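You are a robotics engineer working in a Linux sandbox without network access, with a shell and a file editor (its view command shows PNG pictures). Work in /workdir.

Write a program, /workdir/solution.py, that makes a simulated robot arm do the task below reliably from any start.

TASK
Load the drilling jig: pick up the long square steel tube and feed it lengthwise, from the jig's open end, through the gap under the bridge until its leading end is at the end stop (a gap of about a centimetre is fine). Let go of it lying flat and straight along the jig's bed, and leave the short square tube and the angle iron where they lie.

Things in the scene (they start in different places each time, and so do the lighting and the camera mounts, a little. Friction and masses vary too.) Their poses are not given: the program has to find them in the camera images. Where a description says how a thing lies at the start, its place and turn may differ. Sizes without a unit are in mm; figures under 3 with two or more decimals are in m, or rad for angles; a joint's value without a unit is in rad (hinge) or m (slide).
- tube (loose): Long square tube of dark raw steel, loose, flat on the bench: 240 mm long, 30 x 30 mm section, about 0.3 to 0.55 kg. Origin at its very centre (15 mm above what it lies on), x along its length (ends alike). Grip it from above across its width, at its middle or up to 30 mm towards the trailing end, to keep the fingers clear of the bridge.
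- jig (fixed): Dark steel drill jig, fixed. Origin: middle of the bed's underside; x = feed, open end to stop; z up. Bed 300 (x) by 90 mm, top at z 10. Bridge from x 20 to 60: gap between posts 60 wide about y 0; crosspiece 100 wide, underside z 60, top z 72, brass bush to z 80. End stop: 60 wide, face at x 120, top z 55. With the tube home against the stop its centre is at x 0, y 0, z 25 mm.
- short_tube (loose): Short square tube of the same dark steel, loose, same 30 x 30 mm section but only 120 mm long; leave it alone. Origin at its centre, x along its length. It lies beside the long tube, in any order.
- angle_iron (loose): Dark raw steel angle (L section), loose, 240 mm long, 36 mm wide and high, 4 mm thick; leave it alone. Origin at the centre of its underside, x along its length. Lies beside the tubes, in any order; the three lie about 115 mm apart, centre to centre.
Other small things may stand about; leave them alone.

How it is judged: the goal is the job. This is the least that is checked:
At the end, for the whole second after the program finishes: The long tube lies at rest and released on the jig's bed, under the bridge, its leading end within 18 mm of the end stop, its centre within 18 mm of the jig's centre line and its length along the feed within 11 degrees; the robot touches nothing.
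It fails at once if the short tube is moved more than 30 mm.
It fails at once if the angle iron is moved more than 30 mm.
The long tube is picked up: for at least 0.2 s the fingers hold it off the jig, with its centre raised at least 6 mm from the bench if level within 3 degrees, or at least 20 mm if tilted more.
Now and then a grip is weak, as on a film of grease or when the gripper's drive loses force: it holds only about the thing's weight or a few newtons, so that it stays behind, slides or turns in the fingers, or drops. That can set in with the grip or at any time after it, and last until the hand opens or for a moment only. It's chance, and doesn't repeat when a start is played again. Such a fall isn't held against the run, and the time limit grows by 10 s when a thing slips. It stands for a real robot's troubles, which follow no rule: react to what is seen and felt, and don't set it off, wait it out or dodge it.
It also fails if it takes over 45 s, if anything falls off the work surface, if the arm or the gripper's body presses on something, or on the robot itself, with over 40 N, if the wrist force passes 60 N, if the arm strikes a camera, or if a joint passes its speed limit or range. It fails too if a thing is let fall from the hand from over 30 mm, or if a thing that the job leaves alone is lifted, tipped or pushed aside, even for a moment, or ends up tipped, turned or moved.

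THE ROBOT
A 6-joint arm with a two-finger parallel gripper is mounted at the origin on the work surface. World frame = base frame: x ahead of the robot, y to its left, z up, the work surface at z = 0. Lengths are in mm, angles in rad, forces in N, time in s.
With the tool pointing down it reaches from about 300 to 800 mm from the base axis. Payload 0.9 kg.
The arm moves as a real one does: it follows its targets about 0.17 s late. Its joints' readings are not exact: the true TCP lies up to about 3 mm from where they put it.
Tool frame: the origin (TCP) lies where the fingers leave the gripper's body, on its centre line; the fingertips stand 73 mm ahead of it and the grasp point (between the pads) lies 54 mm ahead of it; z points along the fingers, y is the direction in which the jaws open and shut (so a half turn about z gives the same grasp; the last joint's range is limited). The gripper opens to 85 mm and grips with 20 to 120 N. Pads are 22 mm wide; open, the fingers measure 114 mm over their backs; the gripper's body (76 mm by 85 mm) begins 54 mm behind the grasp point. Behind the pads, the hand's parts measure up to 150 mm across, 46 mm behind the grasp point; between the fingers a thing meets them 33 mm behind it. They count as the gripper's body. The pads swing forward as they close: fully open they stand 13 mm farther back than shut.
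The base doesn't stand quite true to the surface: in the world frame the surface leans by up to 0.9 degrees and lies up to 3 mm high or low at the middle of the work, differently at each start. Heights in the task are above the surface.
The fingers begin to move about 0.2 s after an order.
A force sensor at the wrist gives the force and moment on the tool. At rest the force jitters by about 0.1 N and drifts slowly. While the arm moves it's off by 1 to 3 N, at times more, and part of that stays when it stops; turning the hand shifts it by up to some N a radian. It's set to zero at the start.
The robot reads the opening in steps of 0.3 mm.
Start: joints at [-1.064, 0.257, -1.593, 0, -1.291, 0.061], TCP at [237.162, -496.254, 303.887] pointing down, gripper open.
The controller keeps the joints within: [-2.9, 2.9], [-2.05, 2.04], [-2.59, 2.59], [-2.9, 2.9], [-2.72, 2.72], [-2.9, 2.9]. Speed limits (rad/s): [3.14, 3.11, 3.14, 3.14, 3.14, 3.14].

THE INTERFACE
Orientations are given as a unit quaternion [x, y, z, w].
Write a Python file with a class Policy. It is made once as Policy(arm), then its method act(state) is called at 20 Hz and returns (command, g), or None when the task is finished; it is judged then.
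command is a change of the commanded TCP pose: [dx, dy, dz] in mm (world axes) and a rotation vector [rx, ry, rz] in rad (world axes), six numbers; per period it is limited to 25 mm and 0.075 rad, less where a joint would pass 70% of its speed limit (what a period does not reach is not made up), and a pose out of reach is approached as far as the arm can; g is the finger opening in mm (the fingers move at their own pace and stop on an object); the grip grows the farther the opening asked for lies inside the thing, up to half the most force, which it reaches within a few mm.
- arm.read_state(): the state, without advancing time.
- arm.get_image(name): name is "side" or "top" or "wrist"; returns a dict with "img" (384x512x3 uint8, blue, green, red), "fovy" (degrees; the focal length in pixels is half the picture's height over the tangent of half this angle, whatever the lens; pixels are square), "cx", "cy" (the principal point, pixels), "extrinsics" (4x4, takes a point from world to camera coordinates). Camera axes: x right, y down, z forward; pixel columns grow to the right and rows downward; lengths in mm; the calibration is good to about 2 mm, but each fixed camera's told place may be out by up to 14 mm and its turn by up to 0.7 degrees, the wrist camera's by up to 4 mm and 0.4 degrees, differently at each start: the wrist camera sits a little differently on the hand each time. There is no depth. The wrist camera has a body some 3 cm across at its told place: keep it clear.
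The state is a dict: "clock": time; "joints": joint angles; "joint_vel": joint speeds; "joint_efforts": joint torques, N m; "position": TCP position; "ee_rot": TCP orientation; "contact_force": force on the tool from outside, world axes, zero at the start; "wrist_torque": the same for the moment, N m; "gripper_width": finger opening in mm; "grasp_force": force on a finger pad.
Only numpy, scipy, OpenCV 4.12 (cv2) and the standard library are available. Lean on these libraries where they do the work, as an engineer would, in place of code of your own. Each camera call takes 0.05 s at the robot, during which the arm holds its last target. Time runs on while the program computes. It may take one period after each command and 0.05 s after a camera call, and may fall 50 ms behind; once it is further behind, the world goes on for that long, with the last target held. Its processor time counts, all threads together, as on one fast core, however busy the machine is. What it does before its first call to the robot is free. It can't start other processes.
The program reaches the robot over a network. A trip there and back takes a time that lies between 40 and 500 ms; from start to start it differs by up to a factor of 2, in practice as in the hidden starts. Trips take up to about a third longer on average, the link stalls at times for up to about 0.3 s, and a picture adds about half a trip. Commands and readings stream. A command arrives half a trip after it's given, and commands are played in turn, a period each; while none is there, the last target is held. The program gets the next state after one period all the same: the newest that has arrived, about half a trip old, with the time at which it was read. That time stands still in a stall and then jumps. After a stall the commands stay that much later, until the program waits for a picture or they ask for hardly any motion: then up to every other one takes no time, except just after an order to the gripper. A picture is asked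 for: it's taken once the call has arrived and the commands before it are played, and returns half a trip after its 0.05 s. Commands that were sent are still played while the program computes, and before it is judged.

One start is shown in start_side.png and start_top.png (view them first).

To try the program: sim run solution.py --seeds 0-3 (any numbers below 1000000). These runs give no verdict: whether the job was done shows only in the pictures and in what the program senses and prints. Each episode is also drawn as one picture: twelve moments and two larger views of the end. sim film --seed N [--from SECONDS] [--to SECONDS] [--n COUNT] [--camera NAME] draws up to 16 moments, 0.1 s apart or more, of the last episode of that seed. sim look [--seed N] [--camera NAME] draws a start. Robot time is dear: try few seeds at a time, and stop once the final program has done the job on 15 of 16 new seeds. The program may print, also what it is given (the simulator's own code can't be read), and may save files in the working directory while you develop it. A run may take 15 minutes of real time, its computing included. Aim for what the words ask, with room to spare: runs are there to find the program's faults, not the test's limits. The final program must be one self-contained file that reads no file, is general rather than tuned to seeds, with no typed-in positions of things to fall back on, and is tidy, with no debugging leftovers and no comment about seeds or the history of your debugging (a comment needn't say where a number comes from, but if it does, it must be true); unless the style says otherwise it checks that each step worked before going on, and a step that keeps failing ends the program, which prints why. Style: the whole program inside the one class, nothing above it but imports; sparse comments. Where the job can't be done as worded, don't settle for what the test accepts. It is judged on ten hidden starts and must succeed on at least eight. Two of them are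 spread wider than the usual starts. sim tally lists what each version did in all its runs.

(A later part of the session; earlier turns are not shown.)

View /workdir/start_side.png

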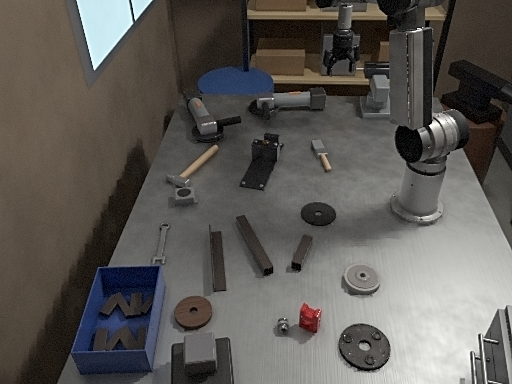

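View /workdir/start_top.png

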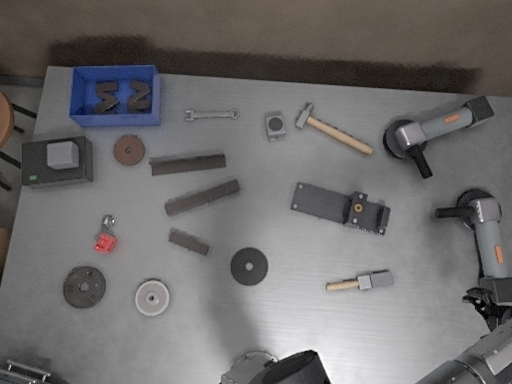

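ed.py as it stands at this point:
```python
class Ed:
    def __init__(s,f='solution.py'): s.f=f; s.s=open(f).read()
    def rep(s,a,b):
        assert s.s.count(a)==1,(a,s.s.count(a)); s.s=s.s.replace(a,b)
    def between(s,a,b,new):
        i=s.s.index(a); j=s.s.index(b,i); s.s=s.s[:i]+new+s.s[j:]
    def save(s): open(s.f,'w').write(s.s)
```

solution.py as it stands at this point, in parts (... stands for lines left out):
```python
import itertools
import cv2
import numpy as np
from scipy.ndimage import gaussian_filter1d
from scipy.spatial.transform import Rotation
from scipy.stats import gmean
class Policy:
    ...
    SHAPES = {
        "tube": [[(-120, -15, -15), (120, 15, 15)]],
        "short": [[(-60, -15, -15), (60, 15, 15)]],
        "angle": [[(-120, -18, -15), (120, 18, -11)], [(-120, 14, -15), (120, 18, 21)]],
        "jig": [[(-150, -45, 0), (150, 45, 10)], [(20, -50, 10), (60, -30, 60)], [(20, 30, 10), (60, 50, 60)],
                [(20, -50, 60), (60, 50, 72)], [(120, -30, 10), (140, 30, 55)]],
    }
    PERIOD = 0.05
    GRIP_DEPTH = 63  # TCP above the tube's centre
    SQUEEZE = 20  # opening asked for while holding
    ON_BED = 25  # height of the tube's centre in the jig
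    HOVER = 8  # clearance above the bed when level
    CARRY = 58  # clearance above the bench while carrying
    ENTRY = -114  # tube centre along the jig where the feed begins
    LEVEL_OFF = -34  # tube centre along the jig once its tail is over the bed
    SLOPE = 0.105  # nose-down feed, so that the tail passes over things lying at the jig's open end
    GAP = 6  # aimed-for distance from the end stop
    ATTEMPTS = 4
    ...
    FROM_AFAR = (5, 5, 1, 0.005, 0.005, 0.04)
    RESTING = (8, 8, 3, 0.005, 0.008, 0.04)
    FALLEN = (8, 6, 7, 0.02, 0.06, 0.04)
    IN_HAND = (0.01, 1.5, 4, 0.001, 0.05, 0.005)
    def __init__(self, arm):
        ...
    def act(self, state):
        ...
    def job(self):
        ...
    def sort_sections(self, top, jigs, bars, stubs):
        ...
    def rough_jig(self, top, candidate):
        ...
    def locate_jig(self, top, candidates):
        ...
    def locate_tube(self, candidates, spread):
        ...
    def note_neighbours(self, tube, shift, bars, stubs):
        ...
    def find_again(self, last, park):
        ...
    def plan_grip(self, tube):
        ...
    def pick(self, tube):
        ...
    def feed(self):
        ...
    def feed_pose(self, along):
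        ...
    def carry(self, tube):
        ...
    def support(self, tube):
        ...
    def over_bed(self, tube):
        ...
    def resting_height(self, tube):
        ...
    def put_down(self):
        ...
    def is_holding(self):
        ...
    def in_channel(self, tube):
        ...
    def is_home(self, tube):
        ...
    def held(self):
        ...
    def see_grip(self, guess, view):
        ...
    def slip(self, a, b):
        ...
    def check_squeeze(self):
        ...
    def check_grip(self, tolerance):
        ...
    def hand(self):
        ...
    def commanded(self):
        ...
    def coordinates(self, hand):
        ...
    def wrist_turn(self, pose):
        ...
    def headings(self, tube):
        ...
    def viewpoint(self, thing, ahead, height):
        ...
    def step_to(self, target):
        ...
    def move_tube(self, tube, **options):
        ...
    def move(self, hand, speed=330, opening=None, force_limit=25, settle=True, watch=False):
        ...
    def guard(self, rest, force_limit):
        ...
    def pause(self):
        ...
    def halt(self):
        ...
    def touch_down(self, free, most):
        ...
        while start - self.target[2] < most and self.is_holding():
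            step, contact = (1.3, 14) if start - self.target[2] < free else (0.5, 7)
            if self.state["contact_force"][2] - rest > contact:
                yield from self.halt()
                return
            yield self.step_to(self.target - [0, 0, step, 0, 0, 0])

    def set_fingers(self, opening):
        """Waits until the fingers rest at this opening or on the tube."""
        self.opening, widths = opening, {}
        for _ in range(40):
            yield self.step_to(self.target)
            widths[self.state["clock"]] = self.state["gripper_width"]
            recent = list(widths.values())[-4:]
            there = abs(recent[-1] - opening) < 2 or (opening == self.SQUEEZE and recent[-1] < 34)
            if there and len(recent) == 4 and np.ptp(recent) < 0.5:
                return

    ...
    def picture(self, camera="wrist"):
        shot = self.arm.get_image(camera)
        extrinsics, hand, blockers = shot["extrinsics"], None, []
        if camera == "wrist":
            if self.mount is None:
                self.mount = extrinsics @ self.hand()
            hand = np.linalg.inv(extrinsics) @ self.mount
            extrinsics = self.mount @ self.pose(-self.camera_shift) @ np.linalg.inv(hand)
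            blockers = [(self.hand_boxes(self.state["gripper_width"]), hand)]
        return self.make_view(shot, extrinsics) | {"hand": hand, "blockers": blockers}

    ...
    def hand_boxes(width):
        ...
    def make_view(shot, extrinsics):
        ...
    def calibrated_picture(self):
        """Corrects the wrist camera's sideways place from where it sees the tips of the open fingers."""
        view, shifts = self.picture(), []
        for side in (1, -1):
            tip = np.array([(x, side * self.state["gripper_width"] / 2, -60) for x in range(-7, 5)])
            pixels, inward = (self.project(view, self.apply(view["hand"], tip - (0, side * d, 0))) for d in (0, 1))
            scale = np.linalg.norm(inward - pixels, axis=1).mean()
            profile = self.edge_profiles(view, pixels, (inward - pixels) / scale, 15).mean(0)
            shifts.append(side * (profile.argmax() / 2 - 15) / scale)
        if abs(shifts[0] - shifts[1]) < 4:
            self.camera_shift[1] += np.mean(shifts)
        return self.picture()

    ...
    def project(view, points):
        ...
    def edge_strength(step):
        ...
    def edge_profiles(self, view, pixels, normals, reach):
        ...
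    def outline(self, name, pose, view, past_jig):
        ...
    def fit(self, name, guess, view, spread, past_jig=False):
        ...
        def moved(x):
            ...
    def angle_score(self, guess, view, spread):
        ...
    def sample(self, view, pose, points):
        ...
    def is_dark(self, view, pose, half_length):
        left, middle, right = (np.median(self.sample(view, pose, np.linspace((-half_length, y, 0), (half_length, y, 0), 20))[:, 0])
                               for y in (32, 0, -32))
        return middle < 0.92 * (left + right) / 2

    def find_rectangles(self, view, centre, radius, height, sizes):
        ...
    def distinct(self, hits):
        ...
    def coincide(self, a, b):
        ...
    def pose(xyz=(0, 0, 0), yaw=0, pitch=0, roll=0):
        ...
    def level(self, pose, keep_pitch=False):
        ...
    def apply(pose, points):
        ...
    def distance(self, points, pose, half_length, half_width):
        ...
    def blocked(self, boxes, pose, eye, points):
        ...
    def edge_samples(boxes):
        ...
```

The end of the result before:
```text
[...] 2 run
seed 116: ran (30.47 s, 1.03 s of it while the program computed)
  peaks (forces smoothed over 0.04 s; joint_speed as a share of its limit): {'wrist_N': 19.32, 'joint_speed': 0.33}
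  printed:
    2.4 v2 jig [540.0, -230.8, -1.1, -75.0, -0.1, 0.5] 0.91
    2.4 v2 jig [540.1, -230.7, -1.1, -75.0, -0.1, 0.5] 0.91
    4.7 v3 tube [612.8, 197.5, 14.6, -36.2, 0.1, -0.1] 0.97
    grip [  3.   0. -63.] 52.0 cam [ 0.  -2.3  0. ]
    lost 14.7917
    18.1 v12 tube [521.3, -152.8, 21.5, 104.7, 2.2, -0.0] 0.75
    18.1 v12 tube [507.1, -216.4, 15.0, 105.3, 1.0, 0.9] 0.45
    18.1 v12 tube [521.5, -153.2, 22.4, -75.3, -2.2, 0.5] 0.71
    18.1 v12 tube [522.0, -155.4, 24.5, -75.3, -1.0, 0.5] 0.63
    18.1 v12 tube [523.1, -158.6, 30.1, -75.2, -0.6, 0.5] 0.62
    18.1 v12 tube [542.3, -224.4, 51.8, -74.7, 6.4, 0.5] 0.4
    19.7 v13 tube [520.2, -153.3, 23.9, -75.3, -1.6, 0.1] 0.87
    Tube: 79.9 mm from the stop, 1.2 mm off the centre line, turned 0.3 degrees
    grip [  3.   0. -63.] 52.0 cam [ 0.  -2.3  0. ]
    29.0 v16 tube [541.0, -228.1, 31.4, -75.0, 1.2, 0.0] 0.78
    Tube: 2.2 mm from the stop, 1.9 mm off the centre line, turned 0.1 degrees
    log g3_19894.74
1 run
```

```bash
cd /workdir; export OPENBLAS_NUM_THREADS=1; python3 - <<'E'
import pickle,glob,numpy as np
from scipy.optimize import least_squares
Q=[];X=[]
for f in glob.glob('data/[ceg]*_1*.pkl'):
    for st,t,o in pickle.load(open(f,'rb'))[2][::7]:
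        if abs(t[4])+abs(t[5])<.003 and abs(st['joints'][3])<.003: Q.append(st['joints']);X.append(st['position'])
Q=np.array(Q);X=np.array(X)
a=Q[:,1];b=Q[:,1]-Q[:,2]
r=X[:,0]*np.cos(Q[:,0])+X[:,1]*np.sin(Q[:,0])
def fk(p,a,b): return p[0]+p[2]*np.sin(a+p[4])+p[3]*np.sin(b+p[5]), p[1]+p[2]*np.cos(a+p[4])+p[3]*np.cos(b+p[5])
s=least_squares(lambda p:np.r_[fk(p,a,b)[0]-r,fk(p,a,b)[1]-X[:,2]],[0,0,400,400,0,0],loss='soft_l1');p=s.x;print(p.round(2),np.median(abs(s.fun)), (-X[:,0]*np.sin(Q[:,0])+X[:,1]*np.cos(Q[:,0])).mean())
for z in (75,140,235,290,370): print(z,'max r',p[0]+np.sqrt((p[2]+p[3])**2-(z-p[1])**2), 'min', np.sqrt(max(0,p[2]**2+p[3]**2+2*p[2]*p[3]*np.cos(2.59+p[5]-p[4])-(z-p[1])**2)))
print(Q.min(0).round(2),Q.max(0).round(2))
E
sed -n 1,400p solution.py
```

```text
[ 7.0000e-02  3.4460e+01  4.1009e+02  4.6254e+02 -0.0000e+00 -0.0000e+00] 0.07102356550304734 -33.41029943308998
75 max r 871.762130458171 min 239.87574190636673
140 max r 866.2984791589525 min 219.1916586493188
235 max r 849.3484530793588 min 137.72112388630674
290 max r 834.4496024422041 min 0.0
370 max r 805.6149514392379 min 0.0
[-1.06 -0.06 -2.11 -0.   -1.44 -0.37] [ 0.88  0.78 -1.04  0.   -0.72  2.59]
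import itertools

import cv2
import numpy as np
from scipy.ndimage import gaussian_filter1d
from scipy.spatial.transform import Rotation
from scipy.stats import gmean


class Policy:
    """Feeds the long tube into the drilling jig.

    Poses are 4x4 matrices in mm. The hand frame is the tool frame with z pointing up; its x axis
    runs along the held tube towards the leading end, which is the wrist camera's side.
    """

    # Unions of boxes (low corner, high corner). All three sections have their origin 15 mm above the bench.
    SHAPES = {
        "tube": [[(-120, -15, -15), (120, 15, 15)]],
        "short": [[(-60, -15, -15), (60, 15, 15)]],
        "angle": [[(-120, -18, -15), (120, 18, -11)], [(-120, 14, -15), (120, 18, 21)]],
        "jig": [[(-150, -45, 0), (150, 45, 10)], [(20, -50, 10), (60, -30, 60)], [(20, 30, 10), (60, 50, 60)],
                [(20, -50, 60), (60, 50, 72)], [(120, -30, 10), (140, 30, 55)]],
    }
    PERIOD = 0.05
    GRIP_DEPTH = 63  # TCP above the tube's centre
    SQUEEZE = 20  # opening asked for while holding
    ON_BED = 25  # height of the tube's centre in the jig
    HOVER = 8  # clearance above the bed when level
    CARRY = 58  # clearance above the bench while carrying
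    ENTRY = -114  # tube centre along the jig where the feed begins
    LEVEL_OFF = -34  # tube centre along the jig once its tail is over the bed
    SLOPE = 0.105  # nose-down feed, so that the tail passes over things lying at the jig's open end
    GAP = 6  # aimed-for distance from the end stop
    ATTEMPTS = 4
    # Uncertainty of a first guess along and about its own axes.
    FROM_AFAR = (5, 5, 1, 0.005, 0.005, 0.04)
    RESTING = (8, 8, 3, 0.005, 0.008, 0.04)
    FALLEN = (8, 6, 7, 0.02, 0.06, 0.04)
    IN_HAND = (0.01, 1.5, 4, 0.001, 0.05, 0.005)

    def __init__(self, arm):
        cv2.setNumThreads(1)
        self.arm = arm
        self.edges = {name: self.edge_samples(np.array(boxes, float)) for name, boxes in self.SHAPES.items()}
        self.state = self.target = self.jig = self.mount = None
        self.grip = self.first_seen = None  # the held tube in the hand frame: as planned with, and as first seen
        self.camera_shift = np.zeros(3)
        self.neighbours = []
        self.bench_levels = []
        self.opening = 85
        self.steps = self.job()

    def act(self, state):
        self.state = state
        try:
            return next(self.steps, None)
        except RuntimeError as error:
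            print("Giving up:", error)
            return None

    # The job

    def job(self):
        self.target = self.coordinates(self.hand())
        park = self.commanded()
        top = self.picture("top")
        jigs, bars, stubs = self.find_rectangles(top, (500, 0), 560, 15, [(300, 90), (240, 34), (120, 34)])
        bars, stubs = self.sort_sections(top, jigs, bars, stubs)
        shift = yield from self.locate_jig(top, jigs)
        tube = yield from self.locate_tube([self.pose(shift) @ bar for bar in bars], self.RESTING)
        if tube is None:
            raise RuntimeError("the long tube was not found")
        self.note_neighbours(tube, shift, bars, stubs)
        self.bench_levels = [self.jig[2, 3], tube[2, 3] - 15]
        for _ in range(self.ATTEMPTS):
            try:
                yield from self.pick(tube)
                yield from self.feed()
            except RuntimeError as error:
                print("Trying again:", error)
                if self.grip is not None:
                    tube = self.hand() @ self.grip
                    yield from self.pause()
            if self.is_holding():
                tube = yield from self.put_down()
            self.grip = None
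            tube = yield from self.find_again(tube, park)
            if self.is_home(tube):
                return
        raise RuntimeError(f"the tube is not home after {self.ATTEMPTS} attempts")

    def sort_sections(self, top, jigs, bars, stubs):
        """Sharpens the top camera's finds: long sections, the more tube-like first, and short ones."""
        bars = [bar for bar in bars if self.is_dark(top, bar, 100)]
        # The sections lie side by side, so finds far from the clearest one go to the back.
        bars = sorted(bars, key=lambda bar: np.linalg.norm(bar[:, 3] - bars[0][:, 3]) > 400)
        ranked = []
        for rank, bar in enumerate(bars[:3]):
            tube, score = self.fit("tube", bar, top, self.FROM_AFAR)
            ranked.append((score - self.angle_score(bar, top, self.FROM_AFAR) - (rank > 1), tube))
        taken = [(bar, 120, 25) for bar in bars[:2]] + [(jig, 150, 50) for jig in jigs[:1]]
        stubs = [stub for stub in stubs
                 if self.is_dark(top, stub, 45) and all(self.distance(stub[:3, 3], *other) > 0 for other in taken)]
        return ([bar for _, bar in sorted(ranked, key=lambda item: -item[0])],
                [self.fit("short", stub, top, self.FROM_AFAR)[0] for stub in stubs[:2]])

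    def rough_jig(self, top, candidate):
        """The jig as the top camera sees it; the brass bush tells which way it faces."""
        bush = [(40 + x, y, 80) for x in range(-12, 13, 3) for y in range(-12, 13, 3)]
        both = [self.pose((0, 0, -15)) @ candidate @ self.pose(yaw=turn) for turn in (0, np.pi)]
        guess = max(both, key=lambda pose: self.sample(top, pose, bush)[:, 1].max())
        return self.fit("jig", guess, top, self.FROM_AFAR)[0]

    def locate_jig(self, top, candidates):
        """Measures the jig with the wrist camera; returns how far the top camera was out."""
        for candidate in candidates[:2]:
            rough = self.rough_jig(top, candidate)
            yield from self.move(self.viewpoint(rough, 25, 290))
            view = self.calibrated_picture()
            for start in ((0, 0, 0), (12, 12, 0), (12, -12, 0), (-12, 12, 0), (-12, -12, 0)):
                jig = self.fit("jig", rough @ self.pose(start), view, (12, 12, 3, 0.004, 0.004, 0.03))[0]
                jig, score = self.fit("jig", jig, view, (3, 3, 3, 0.002, 0.002, 0.01))
                if score > 0.55:
                    self.jig = jig
                    return jig[:3, 3] - rough[:3, 3]
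        raise RuntimeError("the jig was not found")

    def locate_tube(self, candidates, spread):
        """Looks at each candidate from straight above until one is the tube rather than the angle iron."""
        for candidate in candidates[:3]:
            candidate = self.headings(candidate)[0]
            yield from self.move(self.viewpoint(candidate, 0, 220))
            view = self.picture()
            tube, score = self.fit("tube", candidate, view, spread, past_jig=True)
            if score > max(0.5, self.angle_score(candidate, view, self.RESTING)):
                return tube
        return None

    def note_neighbours(self, tube, shift, bars, stubs):
        """Places the other sections relative to the tube, as the top camera saw them."""
        own = min(range(len(bars)), key=lambda i: np.linalg.norm(bars[i][:3, 3] + shift - tube[:3, 3]))
        shift = self.pose(tube[:3, 3] - bars[own][:3, 3])
        self.neighbours = [(shift @ bar, 120, 20) for i, bar in enumerate(bars[:2]) if i != own]
        self.neighbours += [(shift @ stub, 60, 15) for stub in stubs]

    def find_again(self, last, park):
        """Rises and finds the tube, searching ever wider around the place where the hand last had it."""
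        last = self.level(self.headings(last)[0])
        last[2, 3] = self.resting_height(last)
        yield from self.move(self.pose((0, 0, 70)) @ self.commanded(), settle=False)
        yield from self.move(self.viewpoint(last, 10, 235), opening=85)
        tube, score = self.fit("tube", last, self.picture(), (8, 4, 4, 0.01, 0.02, 0.03), past_jig=True)
        if score > 0.55:
            return tube
        in_jig = [self.jig @ self.pose((x, 0, self.ON_BED)) for x in range(-130, 0, 20)]
        for camera, hand, radius in (("wrist", self.viewpoint(last, -50, 350), 360), ("top", park, 520)):
            yield from self.move(hand)
            view = self.picture(camera)
            bars, = self.find_rectangles(view, last[:2, 3], radius, self.jig[2, 3] + 20, [(240, 34)])
            fits = [self.fit("tube", guess, view, self.FALLEN, past_jig=True) for guess in bars[:8] + in_jig]
            fits = [(bar, score) for bar, score in sorted(fits, key=lambda fit: -fit[1])
                    if score > 0.3 and not any(self.coincide(bar, other[0]) for other in self.neighbours)]
            tube = yield from self.locate_tube([bar for bar, _ in fits[:2]], self.FALLEN)
            if tube is not None:
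                return tube
        raise RuntimeError("the long tube was not found again")

    def plan_grip(self, tube):
        """Chooses the leading end, the grip and the opening: as near the middle as leaves the fingers room."""
        headings = self.headings(tube)[:1 if self.in_channel(tube) else 2]
        obstacles = self.neighbours + [(self.jig @ self.pose((40, 0, 0)), 20, 50), (self.jig @ self.pose((130, 0, 0)), 10, 30)]
        options = []
        for (rank, heading), offset in itertools.product(enumerate(headings), range(3, 31, 3)):
            pads = self.apply(heading, [(x - offset, y, 0) for x in (-12, -6, 0, 6, 12) for y in (-22, 22)])
            room = min(self.distance(pads, *obstacle).min() for obstacle in obstacles)
            options.append((min(room, 18) - 2 * rank - 0.1 * offset, room, offset, heading, pads))
        _, room, offset, heading, pads = max(options, key=lambda option: option[0])
        if room < 6:
            raise RuntimeError("there is no room for the fingers beside the tube")
        beside_bed = self.distance(pads, self.jig, 150, 45).min() < 14
        shallower = beside_bed * np.clip(self.jig[2, 3] + self.ON_BED - 2 - tube[2, 3], 0, 8)
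        return heading, self.pose((offset, 0, -self.GRIP_DEPTH - shallower)), np.clip(2 * room + 10, 39, 52)

    def pick(self, tube):
        tube, grip, opening = self.plan_grip(tube)
        hand = self.level(tube, keep_pitch=True) @ np.linalg.inv(grip)
        yield from self.move(hand @ self.pose((0, 0, 40)), opening=opening)
        yield from self.move(hand, speed=55, force_limit=12)
        yield from self.set_fingers(self.SQUEEZE)
        width = self.state["gripper_width"]
        if not 26 < width < 34:
            yield from self.set_fingers(opening)
            raise RuntimeError(f"the fingers closed to {width:.0f} mm, which is not the tube's width")
        self.grip = grip
        seen, score = self.see_grip(grip, self.picture())
        self.first_seen = seen if score > 0.5 else grip
        if self.slip(self.first_seen, grip) > 6:
            self.grip = seen
        self.check_squeeze()

    def feed(self):
        if self.in_channel(self.held()):
            yield from self.move_tube(self.pose((0, 0, self.HOVER)) @ self.held())
        else:
            yield from self.carry(self.held())
        along = min((np.linalg.inv(self.jig) @ self.held())[0, 3], -self.GAP)
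        yield from self.move_tube(self.feed_pose(along), speed=70, force_limit=12)
        self.check_grip(8)
        # The first stop is with the nose just inside the bridge, so that a miss is only a light touch.
        for station, speed, settle in ((-98, 40, True), (self.LEVEL_OFF, 80, False), (-self.GAP - 12, 30, False), (-self.GAP, 25, True)):
            if station > along:
                yield from self.move_tube(self.feed_pose(station), speed=speed, force_limit=12, settle=settle)

    def feed_pose(self, along):
        if along > self.LEVEL_OFF:
            return self.jig @ self.pose((along, 0, self.ON_BED + self.HOVER))
        # The sloping line passes the bridge's face about midway between the bed and the crosspiece.
        return self.jig @ self.pose((along, 0, 37 + (20 - along) * self.SLOPE), pitch=self.SLOPE)

    def carry(self, tube):
        start = np.linalg.inv(self.jig) @ tube
        near_bridge = start[0, 3] > self.ENTRY + 8 and abs(start[1, 3]) < 250
        height = max(max(self.bench_levels) + 15 + self.CARRY + 45 * near_bridge, tube[2, 3] + 40)
        for z in (tube[2, 3] + 22, height):
            yield from self.move_tube(self.pose((0, 0, z - tube[2, 3])) @ tube, speed=150)
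            self.check_grip(5)
        entry = self.level(self.jig @ self.pose((self.ENTRY, 0, 0)))
        entry[2, 3] = height
        goal = entry @ np.linalg.inv(self.grip)
        try:
            yield from self.move(goal, speed=260, watch=True)
        except RuntimeError:
            yield from self.pause()
            if self.is_holding() and self.support(self.held()) > 10:
                # Not a place to put it down: lift the drooping end clear and go on to the bed.
                droop = height - self.apply(self.held(), [(120, 0, 0), (-120, 0, 0)])[:, 2].min()
                lift = self.pose((0, 0, np.clip(droop, 0, 70)))
                yield from self.move(lift @ self.commanded(), settle=False)
                yield from self.move(lift @ goal, speed=200)
            raise
        self.check_grip(8)

    def support(self, tube):
        """Height above the bench of the highest known thing under the tube."""
        spine = self.apply(tube, [(x, 0, 0) for x in range(-120, 121, 10)])
        things = [(36, neighbour) for neighbour in self.neighbours] + [(10, (self.jig, 150, 45))]
        return max([height for height, thing in things if self.distance(spine, *thing).min() < 19], default=0)

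    def over_bed(self, tube):
        return self.distance(tube[:3, 3], self.jig, 150, 45) == 0

    def resting_height(self, tube):
        return self.jig[2, 3] + self.ON_BED if self.over_bed(tube) else np.mean(self.bench_levels) + 15

    def put_down(self):
        """Lowers the tube until it bears on something and lets go; returns about where it is."""
        tube = self.level(self.held())
        floors = [self.jig[2, 3]] if self.over_bed(tube) else [max(self.bench_levels) + 3, min(self.bench_levels) - 3]
        clearance = tube[2, 3] - 15
        yield from self.touch_down(clearance - floors[0] - self.support(tube) - 9,
                                   clearance - floors[-1] - 10 * self.over_bed(tube) + 6)
        if self.is_holding():
            yield from self.set_fingers(44)
        return tube

    def is_holding(self):
        return self.grip is not None and self.state["gripper_width"] > 26

    def in_channel(self, tube):
        local = np.linalg.inv(self.jig) @ tube
        return -150 < local[0, 3] < 10 and abs(local[1, 3]) < 20 and abs(local[1, 0]) < 0.2 and local[2, 3] < 40

    def is_home(self, tube):
        local = np.linalg.inv(self.jig) @ tube
        gap, side, skew = -local[0, 3], local[1, 3], np.degrees(abs(np.arcsin(local[1, 0])))
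        print(f"Tube: {gap:.1f} mm from the stop, {side:.1f} mm off the centre line, turned {skew:.1f} degrees")
        return self.in_channel(tube) and gap < 12 and abs(side) < 8 and skew < 4

    def held(self):
        return self.commanded() @ self.grip

    def see_grip(self, guess, view):
        """The tube's pose in the hand, as the wrist camera sees it."""
        tube, score = self.fit("tube", view["hand"] @ guess, view, self.IN_HAND, past_jig=True)
        return np.linalg.inv(view["hand"]) @ tube, score

    def slip(self, a, b):
        marks = [(0, 0, 0), (80, 0, 0)]
        return np.abs(self.apply(a, marks) - self.apply(b, marks)).max()

    def check_squeeze(self):
        if self.state["grasp_force"] < 15:
            raise RuntimeError("the grip is weak")

    def check_grip(self, tolerance):
        view = self.picture()
        seen, score = self.see_grip(self.grip, view)
        if score < 0.5:
            slipped = [self.see_grip(self.grip @ self.pose((0, 0, sink), pitch=pitch), view)
                       for sink in (0, -14) for pitch in (-0.4, -0.2, 0, 0.2, 0.4)]
            seen, score = max(slipped, key=lambda fit: fit[1])
        if score < 0.45:
            raise RuntimeError("the tube is not seen in the fingers")
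        slip = self.slip(seen, self.first_seen)
        if slip > tolerance or (slip > 3 and score > 0.85):
            self.grip = seen
        if slip > tolerance:
            raise RuntimeError("the tube has shifted in the fingers")
        self.check_squeeze()

    # Motion

    def hand(self):
        pose = self.pose(self.state["position"])
        pose[:3, :3] = Rotation.from_quat(self.state["ee_rot"]).as_matrix() @ np.diag([1, -1, -1])
        return pose

    def commanded(self):
        return self.pose(self.target[:3], *self.target[3:])

    def coordinates(self, hand):
        """Position, yaw, pitch and roll, with the yaw unwrapped the way the last joint has to turn."""
        angles = Rotation.from_matrix(hand[:3, :3]).as_euler("ZYX")
        angles[0] = np.arctan2(hand[1, 3], hand[0, 3]) + self.wrist_turn(hand)
        return np.r_[hand[:3, 3], angles]

    def wrist_turn(self, pose):
        return np.angle(complex(pose[0, 0], pose[1, 0]) / complex(pose[0, 3], pose[1, 3]))

    def headings(self, tube):
        """The tube's pose with either end leading, if the wrist allows; the nearer to the feed comes first."""
        both = [tube @ self.pose(yaw=turn) for turn in (0, np.pi)]
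        return sorted((pose for pose in both if abs(self.wrist_turn(pose)) < 2.65), key=lambda pose: -pose[:, 0] @ self.jig[:, 0])

    def viewpoint(self, thing, ahead, height):
        hand = self.level(thing) @ self.pose((ahead, 9, height))
        radius = np.hypot(*hand[:2, 3])
        hand[:2, 3] *= np.clip(radius, 310, 770) / radius
        return hand

    def step_to(self, target):
        before = self.commanded()
        self.target = target
        after = self.commanded()
        turn = Rotation.from_matrix(after[:3, :3] @ before[:3, :3].T).as_rotvec()
        return np.r_[after[:3, 3] - before[:3, 3], turn], self.opening

    def move_tube(self, tube, **options):
        yield from self.move(tube @ np.linalg.inv(self.grip), **options)

    def move(self, hand, speed=330, opening=None, force_limit=25, settle=True, watch=False):
        """A smooth straight move at this mean speed, stopped by contact or by losing the tube."""
        self.opening = opening or self.opening
        goal, rest = self.coordinates(hand), self.state["contact_force"]
        for _ in range(3):
            start = self.target
            distance, turn = np.linalg.norm((goal - start)[:3]), np.linalg.norm((goal - start)[3:])
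            count = int(max(distance / speed, turn / 0.95, np.sqrt(distance / 500)) / self.PERIOD) + 1
            for i, u in enumerate(np.linspace(0, 1, count + 1)[1:], 1):
                yield self.step_to(start + (goal - start) * u * u * (3 - 2 * u))
                yield from self.guard(rest, force_limit)
                if watch and i % 8 == 0 and i < count - 3:
                    self.check_grip(12)
            still, clock = 0, None
            while still < 14:
                error = np.abs(self.coordinates(self.hand()) - goal)
                if not settle or (error[:3].max() < 1.1 and error[3:].max() < 0.006):
                    return
                still += self.state["clock"] != clock and np.abs(self.state["joint_vel"]).max() < 0.02
                clock = self.state["clock"]
                yield self.step_to(self.target)
                yield from self.guard(rest, force_limit)
            if error[:3].max() < 2.5 and error[3:].max() < 0.01:
                return
            self.target = self.coordinates(self.hand())
        raise RuntimeError("the arm does not reach its target")

    def guard(self, rest, force_limit):
        force = self.state["contact_force"]
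        if np.linalg.norm(force - rest) > force_limit and np.linalg.norm(force) > np.linalg.norm(rest):
            yield from self.halt()
            raise RuntimeError("the hand met an obstacle")
        if self.grip is not None and not self.is_holding():
            raise RuntimeError("the tube fell out of the fingers")

    def pause(self):
        """Holds still until the readings have caught up with the commands."""
        for _ in range(7):
            yield self.step_to(self.target)

    def halt(self):
        """Takes the target back to where the arm was last read."""
        start, goal = self.target, self.coordinates(self.hand())
        count = int(max(np.linalg.norm((goal - start)[:3]) / 20, np.linalg.norm((goal - start)[3:]) / 0.06)) + 1
        for target in np.linspace(start, goal, count + 1)[1:]:
            yield self.step_to(target)

    def touch_down(self, free, most):
        """Lowers briskly through the free distance, then slowly until contact."""
```

```bash
cd /workdir; export OPENBLAS_NUM_THREADS=1; python3 - <<'E'
from ed import Ed
e=Ed()
e.rep('''        top = self.picture("top")
''','''        self.mount = self.arm.get_image("wrist")["extrinsics"] @ self.hand()
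        top = self.picture("top")
''')
e.rep('''            if self.mount is None:
                self.mount = extrinsics @ self.hand()
''','')
e.between('    def in_channel','    def is_home','''    def spine(self, tube):
        return self.apply(tube, [(x, 0, 0) for x in range(-120, 121, 10)])

    def in_channel(self, tube):
        """Whether the tube lies in the jig so that it can be fed on without being carried."""
        local = np.linalg.inv(self.jig) @ tube
        in_line = -150 < local[0, 3] < 10 and abs(local[1, 3]) < 20 and abs(local[1, 0]) < 0.2
        under_bridge = self.distance(self.spine(local), self.pose((40, 0, 0)), 20, 30).min() == 0
        return local[2, 3] < 40 and (in_line or under_bridge)

''')
e.rep('''        spine = self.apply(tube, [(x, 0, 0) for x in range(-120, 121, 10)])
        things''','''        spine = self.spine(tube)
        things''')
e.between('''        local = np.linalg.inv(self.jig) @ tube
        gap, side''','    def held','''        if not self.in_channel(tube):
            return False
        local = np.linalg.inv(self.jig) @ tube
        gap, side, skew = -local[0, 3], local[1, 3], np.degrees(abs(np.arcsin(local[1, 0])))
        print(f"Tube: {gap:.1f} mm from the stop, {side:.1f} mm off the centre line, turned {skew:.1f} degrees")
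        return gap < 12 and abs(side) < 8 and skew < 4

''')
e.between('    def touch_down','    def set_fingers','''    def touch_down(self, free, most):
        """Lowers briskly through the free distance, then slowly until contact; waits while readings are stale."""
        rest, start, clock = min(self.state["contact_force"][2], -2), self.target[2], None
        while start - self.target[2] < most and self.is_holding():
            step, contact = (1.3, 14) if start - self.target[2] < free else (0.5, 7)
            if self.state["contact_force"][2] - rest > contact:
                yield from self.halt()
                return
            fresh, clock = self.state["clock"] != clock, self.state["clock"]
            yield self.step_to(self.target - [0, 0, step * fresh, 0, 0, 0])

''')
e.rep('''        obstacles = self.neighbours + [(self.jig @ self.pose((40, 0, 0)), 20, 50), (self.jig @ self.pose((130, 0, 0)), 10, 30)]
''','''        bridge, stop = (self.jig @ self.pose((40, 0, 0)), 20, 50), (self.jig @ self.pose((130, 0, 0)), 10, 30)
        obstacles = self.neighbours + [bridge, stop]
''')
e.rep('''        for station, speed, settle in ((-98, 40, True), (self.LEVEL_OFF, 80, False), (-self.GAP - 12, 30, False), (-self.GAP, 25, True)):
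''','''        for station, speed, settle in ((-98, 40, True), (self.LEVEL_OFF, 80, False),
                                       (-self.GAP - 12, 30, False), (-self.GAP, 25, True)):
''')
e.rep('''        return sorted((pose for pose in both if abs(self.wrist_turn(pose)) < 2.65), key=lambda pose: -pose[:, 0] @ self.jig[:, 0])
''','''        allowed = [pose for pose in both if abs(self.wrist_turn(pose)) < 2.65]
        return sorted(allowed, key=lambda pose: -pose[:, 0] @ self.jig[:, 0])
''')
e.rep('''        left, middle, right = (np.median(self.sample(view, pose, np.linspace((-half_length, y, 0), (half_length, y, 0), 20))[:, 0])
                               for y in (32, 0, -32))
''','''        lines = [np.linspace((-half_length, y, 0), (half_length, y, 0), 20) for y in (32, 0, -32)]
        left, middle, right = (np.median(self.sample(view, pose, line)[:, 0]) for line in lines)
''')
e.rep('''        self.neighbours = []
        self.bench_levels = []''','''        self.neighbours = []  # (pose, half length, half width)
        self.bench_levels = []  # at the jig and where the tube first lay''')
e.rep('''"""Corrects the wrist camera's sideways place from where it sees the tips of the open fingers."""''','''"""A wrist picture, after correcting the camera's sideways place from the tips of the open fingers."""''')
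e.save()
E
awk 'length>128' solution.py; sim run solution.py --seeds 1000-1007 | grep -v drawn
```

```text
seed 1000: ran (19.86 s, 0.83 s of it while the program computed)
  peaks (forces smoothed over 0.04 s; joint_speed as a share of its limit): {'wrist_N': 17.58, 'joint_speed': 0.56}
  printed:
    Tube: 6.1 mm from the stop, 2.0 mm off the centre line, turned 0.1 degrees
seed 1001: ran (19.73 s, 0.84 s of it while the program computed)
  peaks (forces smoothed over 0.04 s; joint_speed as a share of its limit): {'wrist_N': 16.61, 'joint_speed': 0.61}
  printed:
    Tube: 4.5 mm from the stop, 2.0 mm off the centre line, turned 0.1 degrees
seed 1002: ran (21.02 s, 0.87 s of it while the program computed)
  peaks (forces smoothed over 0.04 s; joint_speed as a share of its limit): {'wrist_N': 14.49, 'joint_speed': 0.43}
  printed:
    Tube: 4.8 mm from the stop, 2.3 mm off the centre line, turned 0.1 degrees
seed 1003: ran (20.82 s, 1.36 s of it while the program computed)
  peaks (forces smoothed over 0.04 s; joint_speed as a share of its limit): {'wrist_N': 18.34, 'joint_speed': 0.4}
  printed:
    Tube: 6.0 mm from the stop, 2.7 mm off the centre line, turned 0.3 degrees
seed 1004: ran (19.75 s, 0.68 s of it while the program computed)
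  peaks (forces smoothed over 0.04 s; joint_speed as a share of its limit): {'wrist_N': 18.68, 'joint_speed': 0.48}
  printed:
    Tube: 5.4 mm from the stop, 1.9 mm off the centre line, turned 0.1 degrees
seed 1005: ran (22.06 s, 1.04 s of it while the program computed)
  peaks (forces smoothed over 0.04 s; joint_speed as a share of its limit): {'wrist_N': 15.53, 'joint_speed': 0.37}
  printed:
    Tube: 7.0 mm from the stop, 2.2 mm off the centre line, turned 0.0 degrees
seed 1006: ran (22.27 s, 0.65 s of it while the program computed)
  peaks (forces smoothed over 0.04 s; joint_speed as a share of its limit): {'wrist_N': 16.99, 'joint_speed': 0.5}
  printed:
    Tube: 7.8 mm from the stop, 2.4 mm off the centre line, turned 0.0 degrees
seed 1007: ran (19.61 s, 0.99 s of it while the program computed)
  peaks (forces smoothed over 0.04 s; joint_speed as a share of its limit): {'wrist_N': 22.8, 'joint_speed': 0.51}
  printed:
    Tube: 6.1 mm from the stop, 2.5 mm off the centre line, turned 0.1 degrees
8 run
```

```bash
cd /workdir; sim run solution.py --seeds 1008-1015 | grep -v drawn; python3 - <<'E'
import cv2,glob,numpy as np
for k,rng in enumerate((range(1000,1008),range(1008,1016))):
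    T=[]
    for s in rng:
        im=cv2.imread(glob.glob(f'pics/film_*_{s}.png')[0])
        a=cv2.resize(im[50:225,30:230],None,fx=1.72,fy=1.72,interpolation=cv2.INTER_CUBIC)[:300]; b=cv2.resize(im[500:675,930:1130],None,fx=1.72,fy=1.72,interpolation=cv2.INTER_CUBIC)[:300]
        c=cv2.resize(im[675:1125,130:470],(227,300),interpolation=cv2.INTER_AREA)
        t=np.hstack([a,b,c]); cv2.putText(t,str(s),(5,20),0,.7,(0,255,255),2); T.append(t)
    cv2.imwrite(f'm{k}.png',np.vstack([np.hstack(T[i:i+2]) for i in range(0,8,2)]))
E
```

View /workdir/m0.png

View /workdir/m1.png

```text
seed 1008: ran (18.78 s, 0.87 s of it while the program computed)
  peaks (forces smoothed over 0.04 s; joint_speed as a share of its limit): {'wrist_N': 28.08, 'joint_speed': 0.37}
  printed:
    Tube: 6.4 mm from the stop, 2.5 mm off the centre line, turned 0.1 degrees
seed 1009: ran (19.46 s, 0.97 s of it while the program computed)
  peaks (forces smoothed over 0.04 s; joint_speed as a share of its limit): {'wrist_N': 14.02, 'joint_speed': 0.45}
  printed:
    Tube: 5.3 mm from the stop, 1.8 mm off the centre line, turned 0.1 degrees
seed 1010: ran (20.96 s, 0.74 s of it while the program computed)
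  peaks (forces smoothed over 0.04 s; joint_speed as a share of its limit): {'wrist_N': 19.96, 'joint_speed': 0.31}
  printed:
    Tube: 5.6 mm from the stop, 1.8 mm off the centre line, turned 0.0 degrees
seed 1011: ran (21.55 s, 1.56 s of it while the program computed)
  peaks (forces smoothed over 0.04 s; joint_speed as a share of its limit): {'wrist_N': 15.58, 'joint_speed': 0.5}
  printed:
    Tube: 9.0 mm from the stop, 1.5 mm off the centre line, turned 0.0 degrees
seed 1012: ran (19.82 s, 1.03 s of it while the program computed)
  peaks (forces smoothed over 0.04 s; joint_speed as a share of its limit): {'wrist_N': 21.06, 'joint_speed': 0.37}
  printed:
    Tube: 4.2 mm from the stop, 2.5 mm off the centre line, turned 0.1 degrees
seed 1013: ran (19.64 s, 0.99 s of it while the program computed)
  peaks (forces smoothed over 0.04 s; joint_speed as a share of its limit): {'wrist_N': 17.78, 'joint_speed': 0.4}
  printed:
    Tube: 6.1 mm from the stop, 1.9 mm off the centre line, turned 0.1 degrees
seed 1014: ran (29.37 s, 0.71 s of it while the program computed)
  peaks (forces smoothed over 0.04 s; joint_speed as a share of its limit): {'wrist_N': 19.21, 'joint_speed': 0.38}
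  printed:
    Trying again: the tube has shifted in the fingers
    Tube: 4.6 mm from the stop, 2.9 mm off the centre line, turned 0.0 degrees
seed 1015: ran (21.21 s, 0.75 s of it while the program computed)
  peaks (forces smoothed over 0.04 s; joint_speed as a share of its limit): {'wrist_N': 22.46, 'joint_speed': 0.48}
  printed:
    Tube: 5.9 mm from the stop, 2.0 mm off the centre line, turned 0.1 degrees
8 run
```

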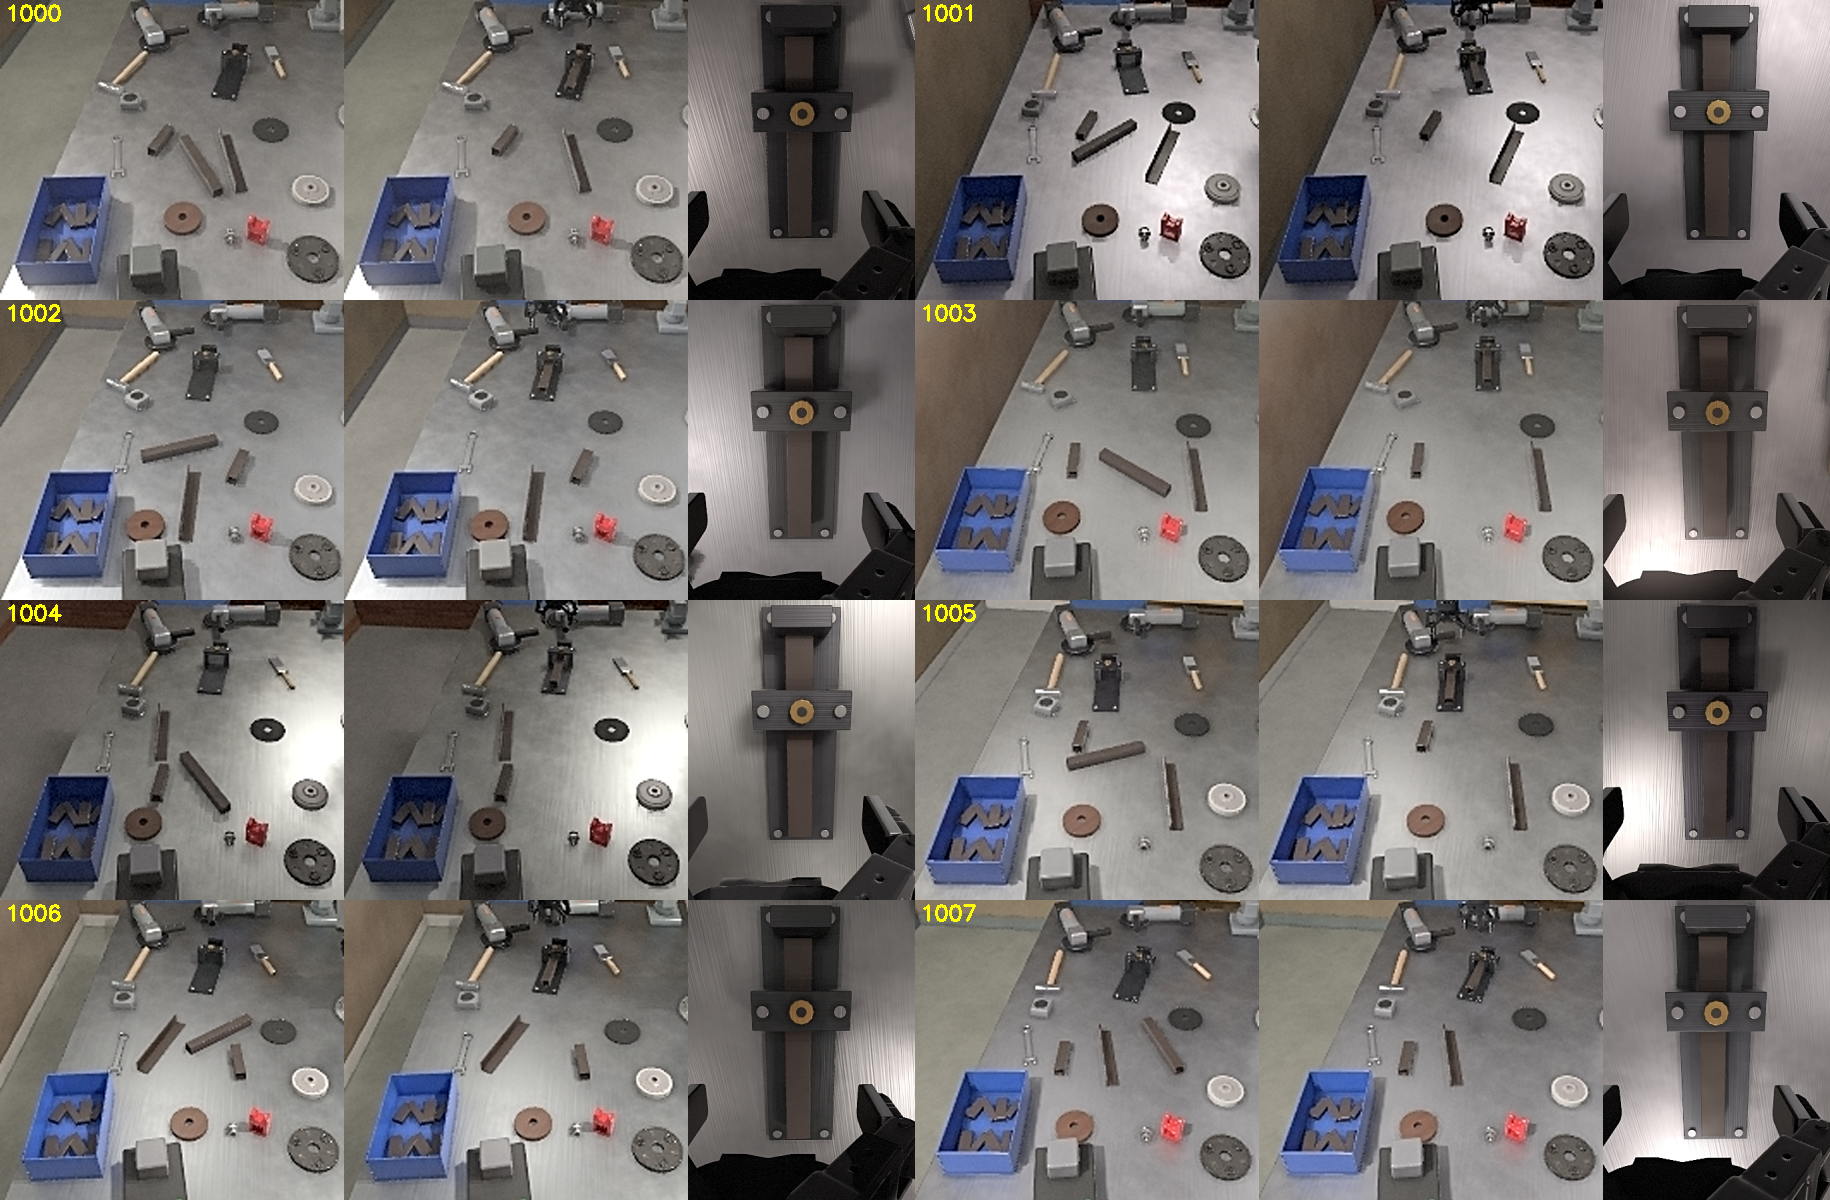

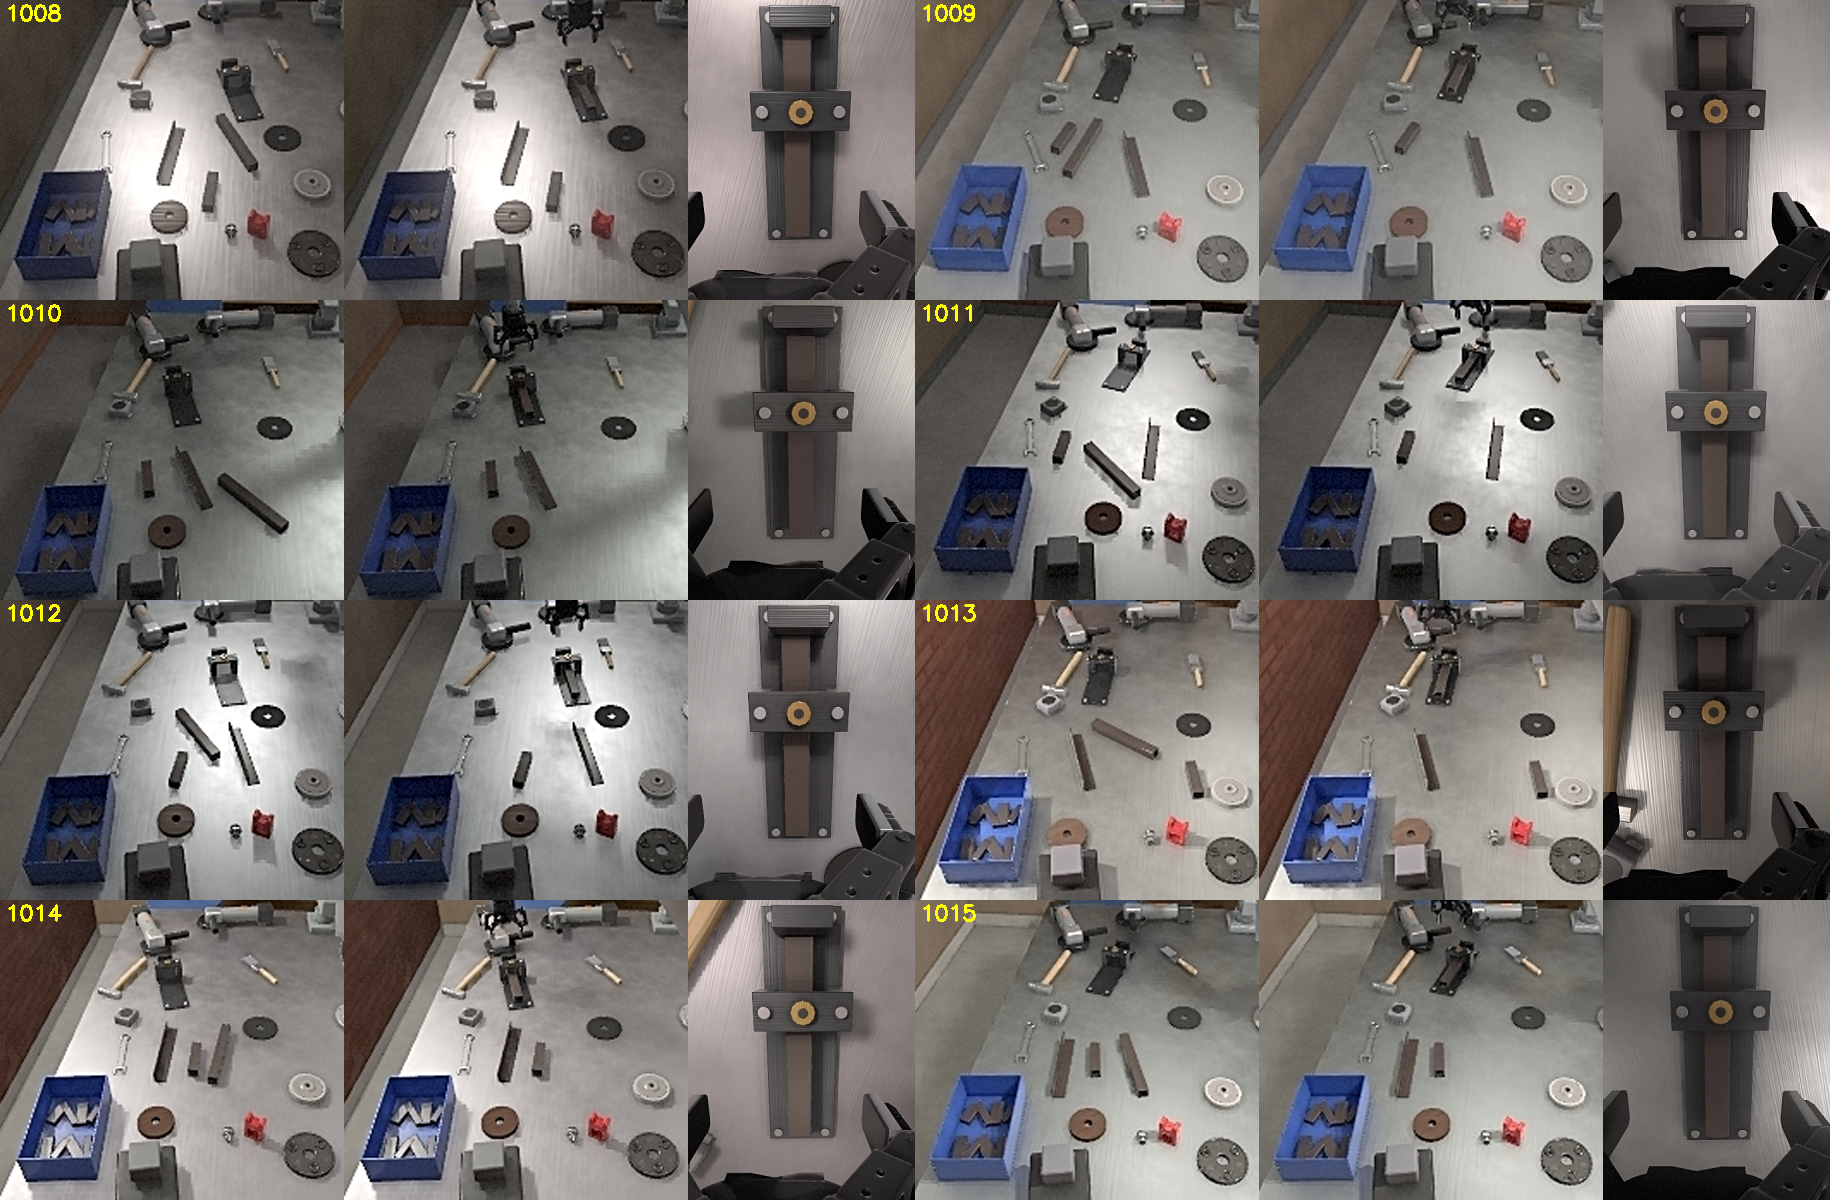

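```bash
cd /workdir; sim film --seed 1014 --from 7.5 --to 15 --n 16 --camera wrist; cp pics/part_*_1014.png m.png; sim tally | tail -25; grep -n "print\|seed\|open(" solution.py; wc -l solution.py
```

View /workdir/m.png

```text
picture: /workdir/pics/part_1_1014.png
versions 1-4: 11 runs
version 5, dev.py: 4 runs, on seeds 18,30,52,79; peak wrist force 22 N, highest fall 0 mm, largest shift of a thing to be left alone 0 mm
version 6, dev_d1.py: 1 runs, on seeds 100; peak wrist force 20 N, highest fall 31 mm, largest shift of a thing to be left alone 2 mm
version 7, dev_d2.py: 1 runs, on seeds 101; peak wrist force 16 N, highest fall 0 mm, largest shift of a thing to be left alone 0 mm
version 8, dev_d3.py: 1 runs, on seeds 102; peak wrist force 37 N, highest fall 5 mm, largest shift of a thing to be left alone 0 mm
version 9, dev_d4.py: 1 runs, on seeds 103; peak wrist force 18 N, highest fall 0 mm, largest shift of a thing to be left alone 0 mm
version 10, dev.py: 8 runs, on seeds 200-207; peak wrist force 22 N, highest fall 0 mm, largest shift of a thing to be left alone 0 mm
version 11, dev_f1.py: 2 runs, on seeds 110-111; peak wrist force 17 N, highest fall 0 mm, largest shift of a thing to be left alone 0 mm
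version 12, dev_f2.py: 2 runs, on seeds 112-113; peak wrist force 55 N, highest fall 40 mm, largest shift of a thing to be left alone 0 mm
version 13, dev_g1.py: 1 runs, on seeds 113; peak wrist force 18 N, highest fall 33 mm, largest shift of a thing to be left alone 0 mm
version 14, dev_g2.py: 2 runs, on seeds 114-115; peak wrist force 22 N, highest fall 30 mm, largest shift of a thing to be left alone 0 mm
version 15, dev_g3.py: 1 runs, on seeds 116; peak wrist force 19 N, highest fall 0 mm, largest shift of a thing to be left alone 0 mm
version 16, solution.py as it stands: 16 runs, on seeds 1000-1015; peak wrist force 28 N, highest fall 3 mm, largest shift of a thing to be left alone 0 mm
59:            print("Giving up:", error)
82:                print("Trying again:", error)
288:        print(f"Tube: {gap:.1f} mm from the stop, {side:.1f} mm off the centre line, turned {skew:.1f} degrees")
648 solution.py
```

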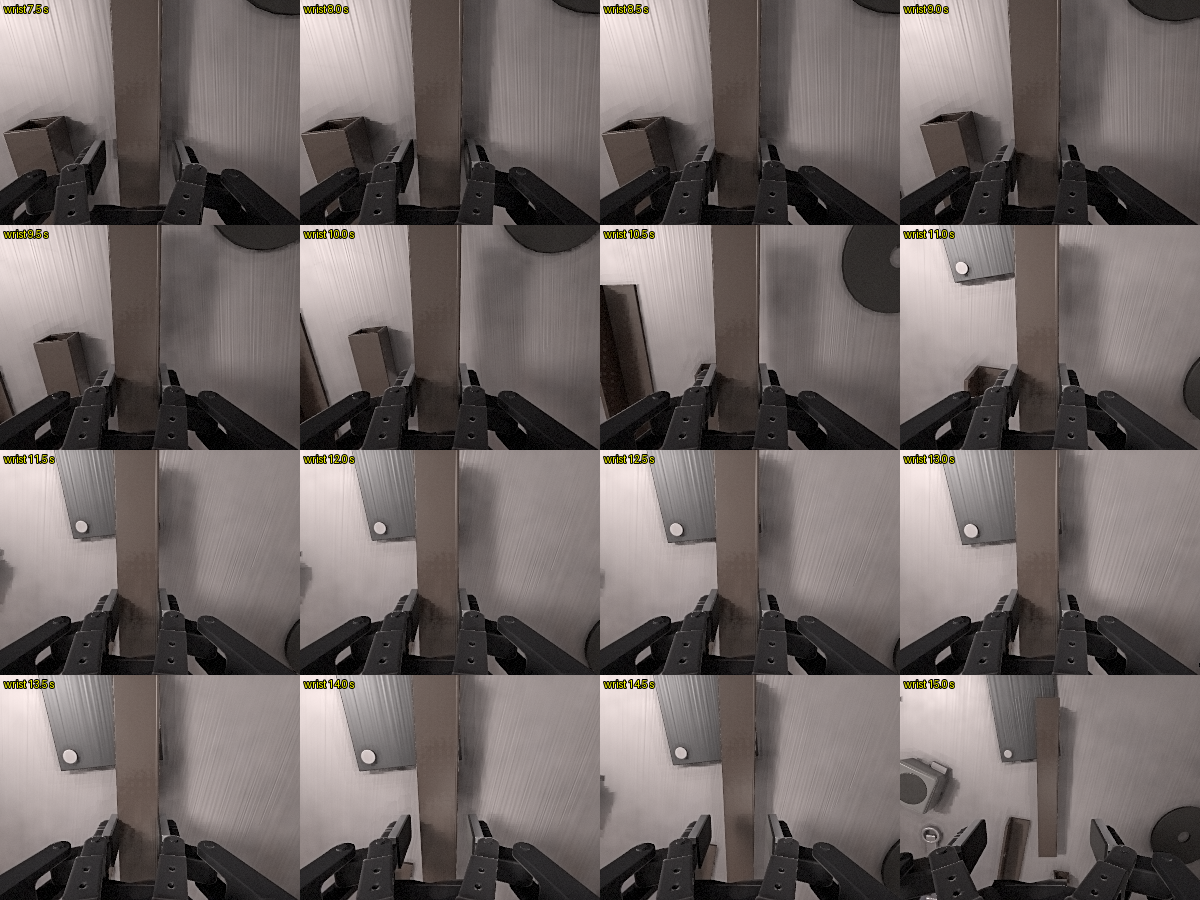

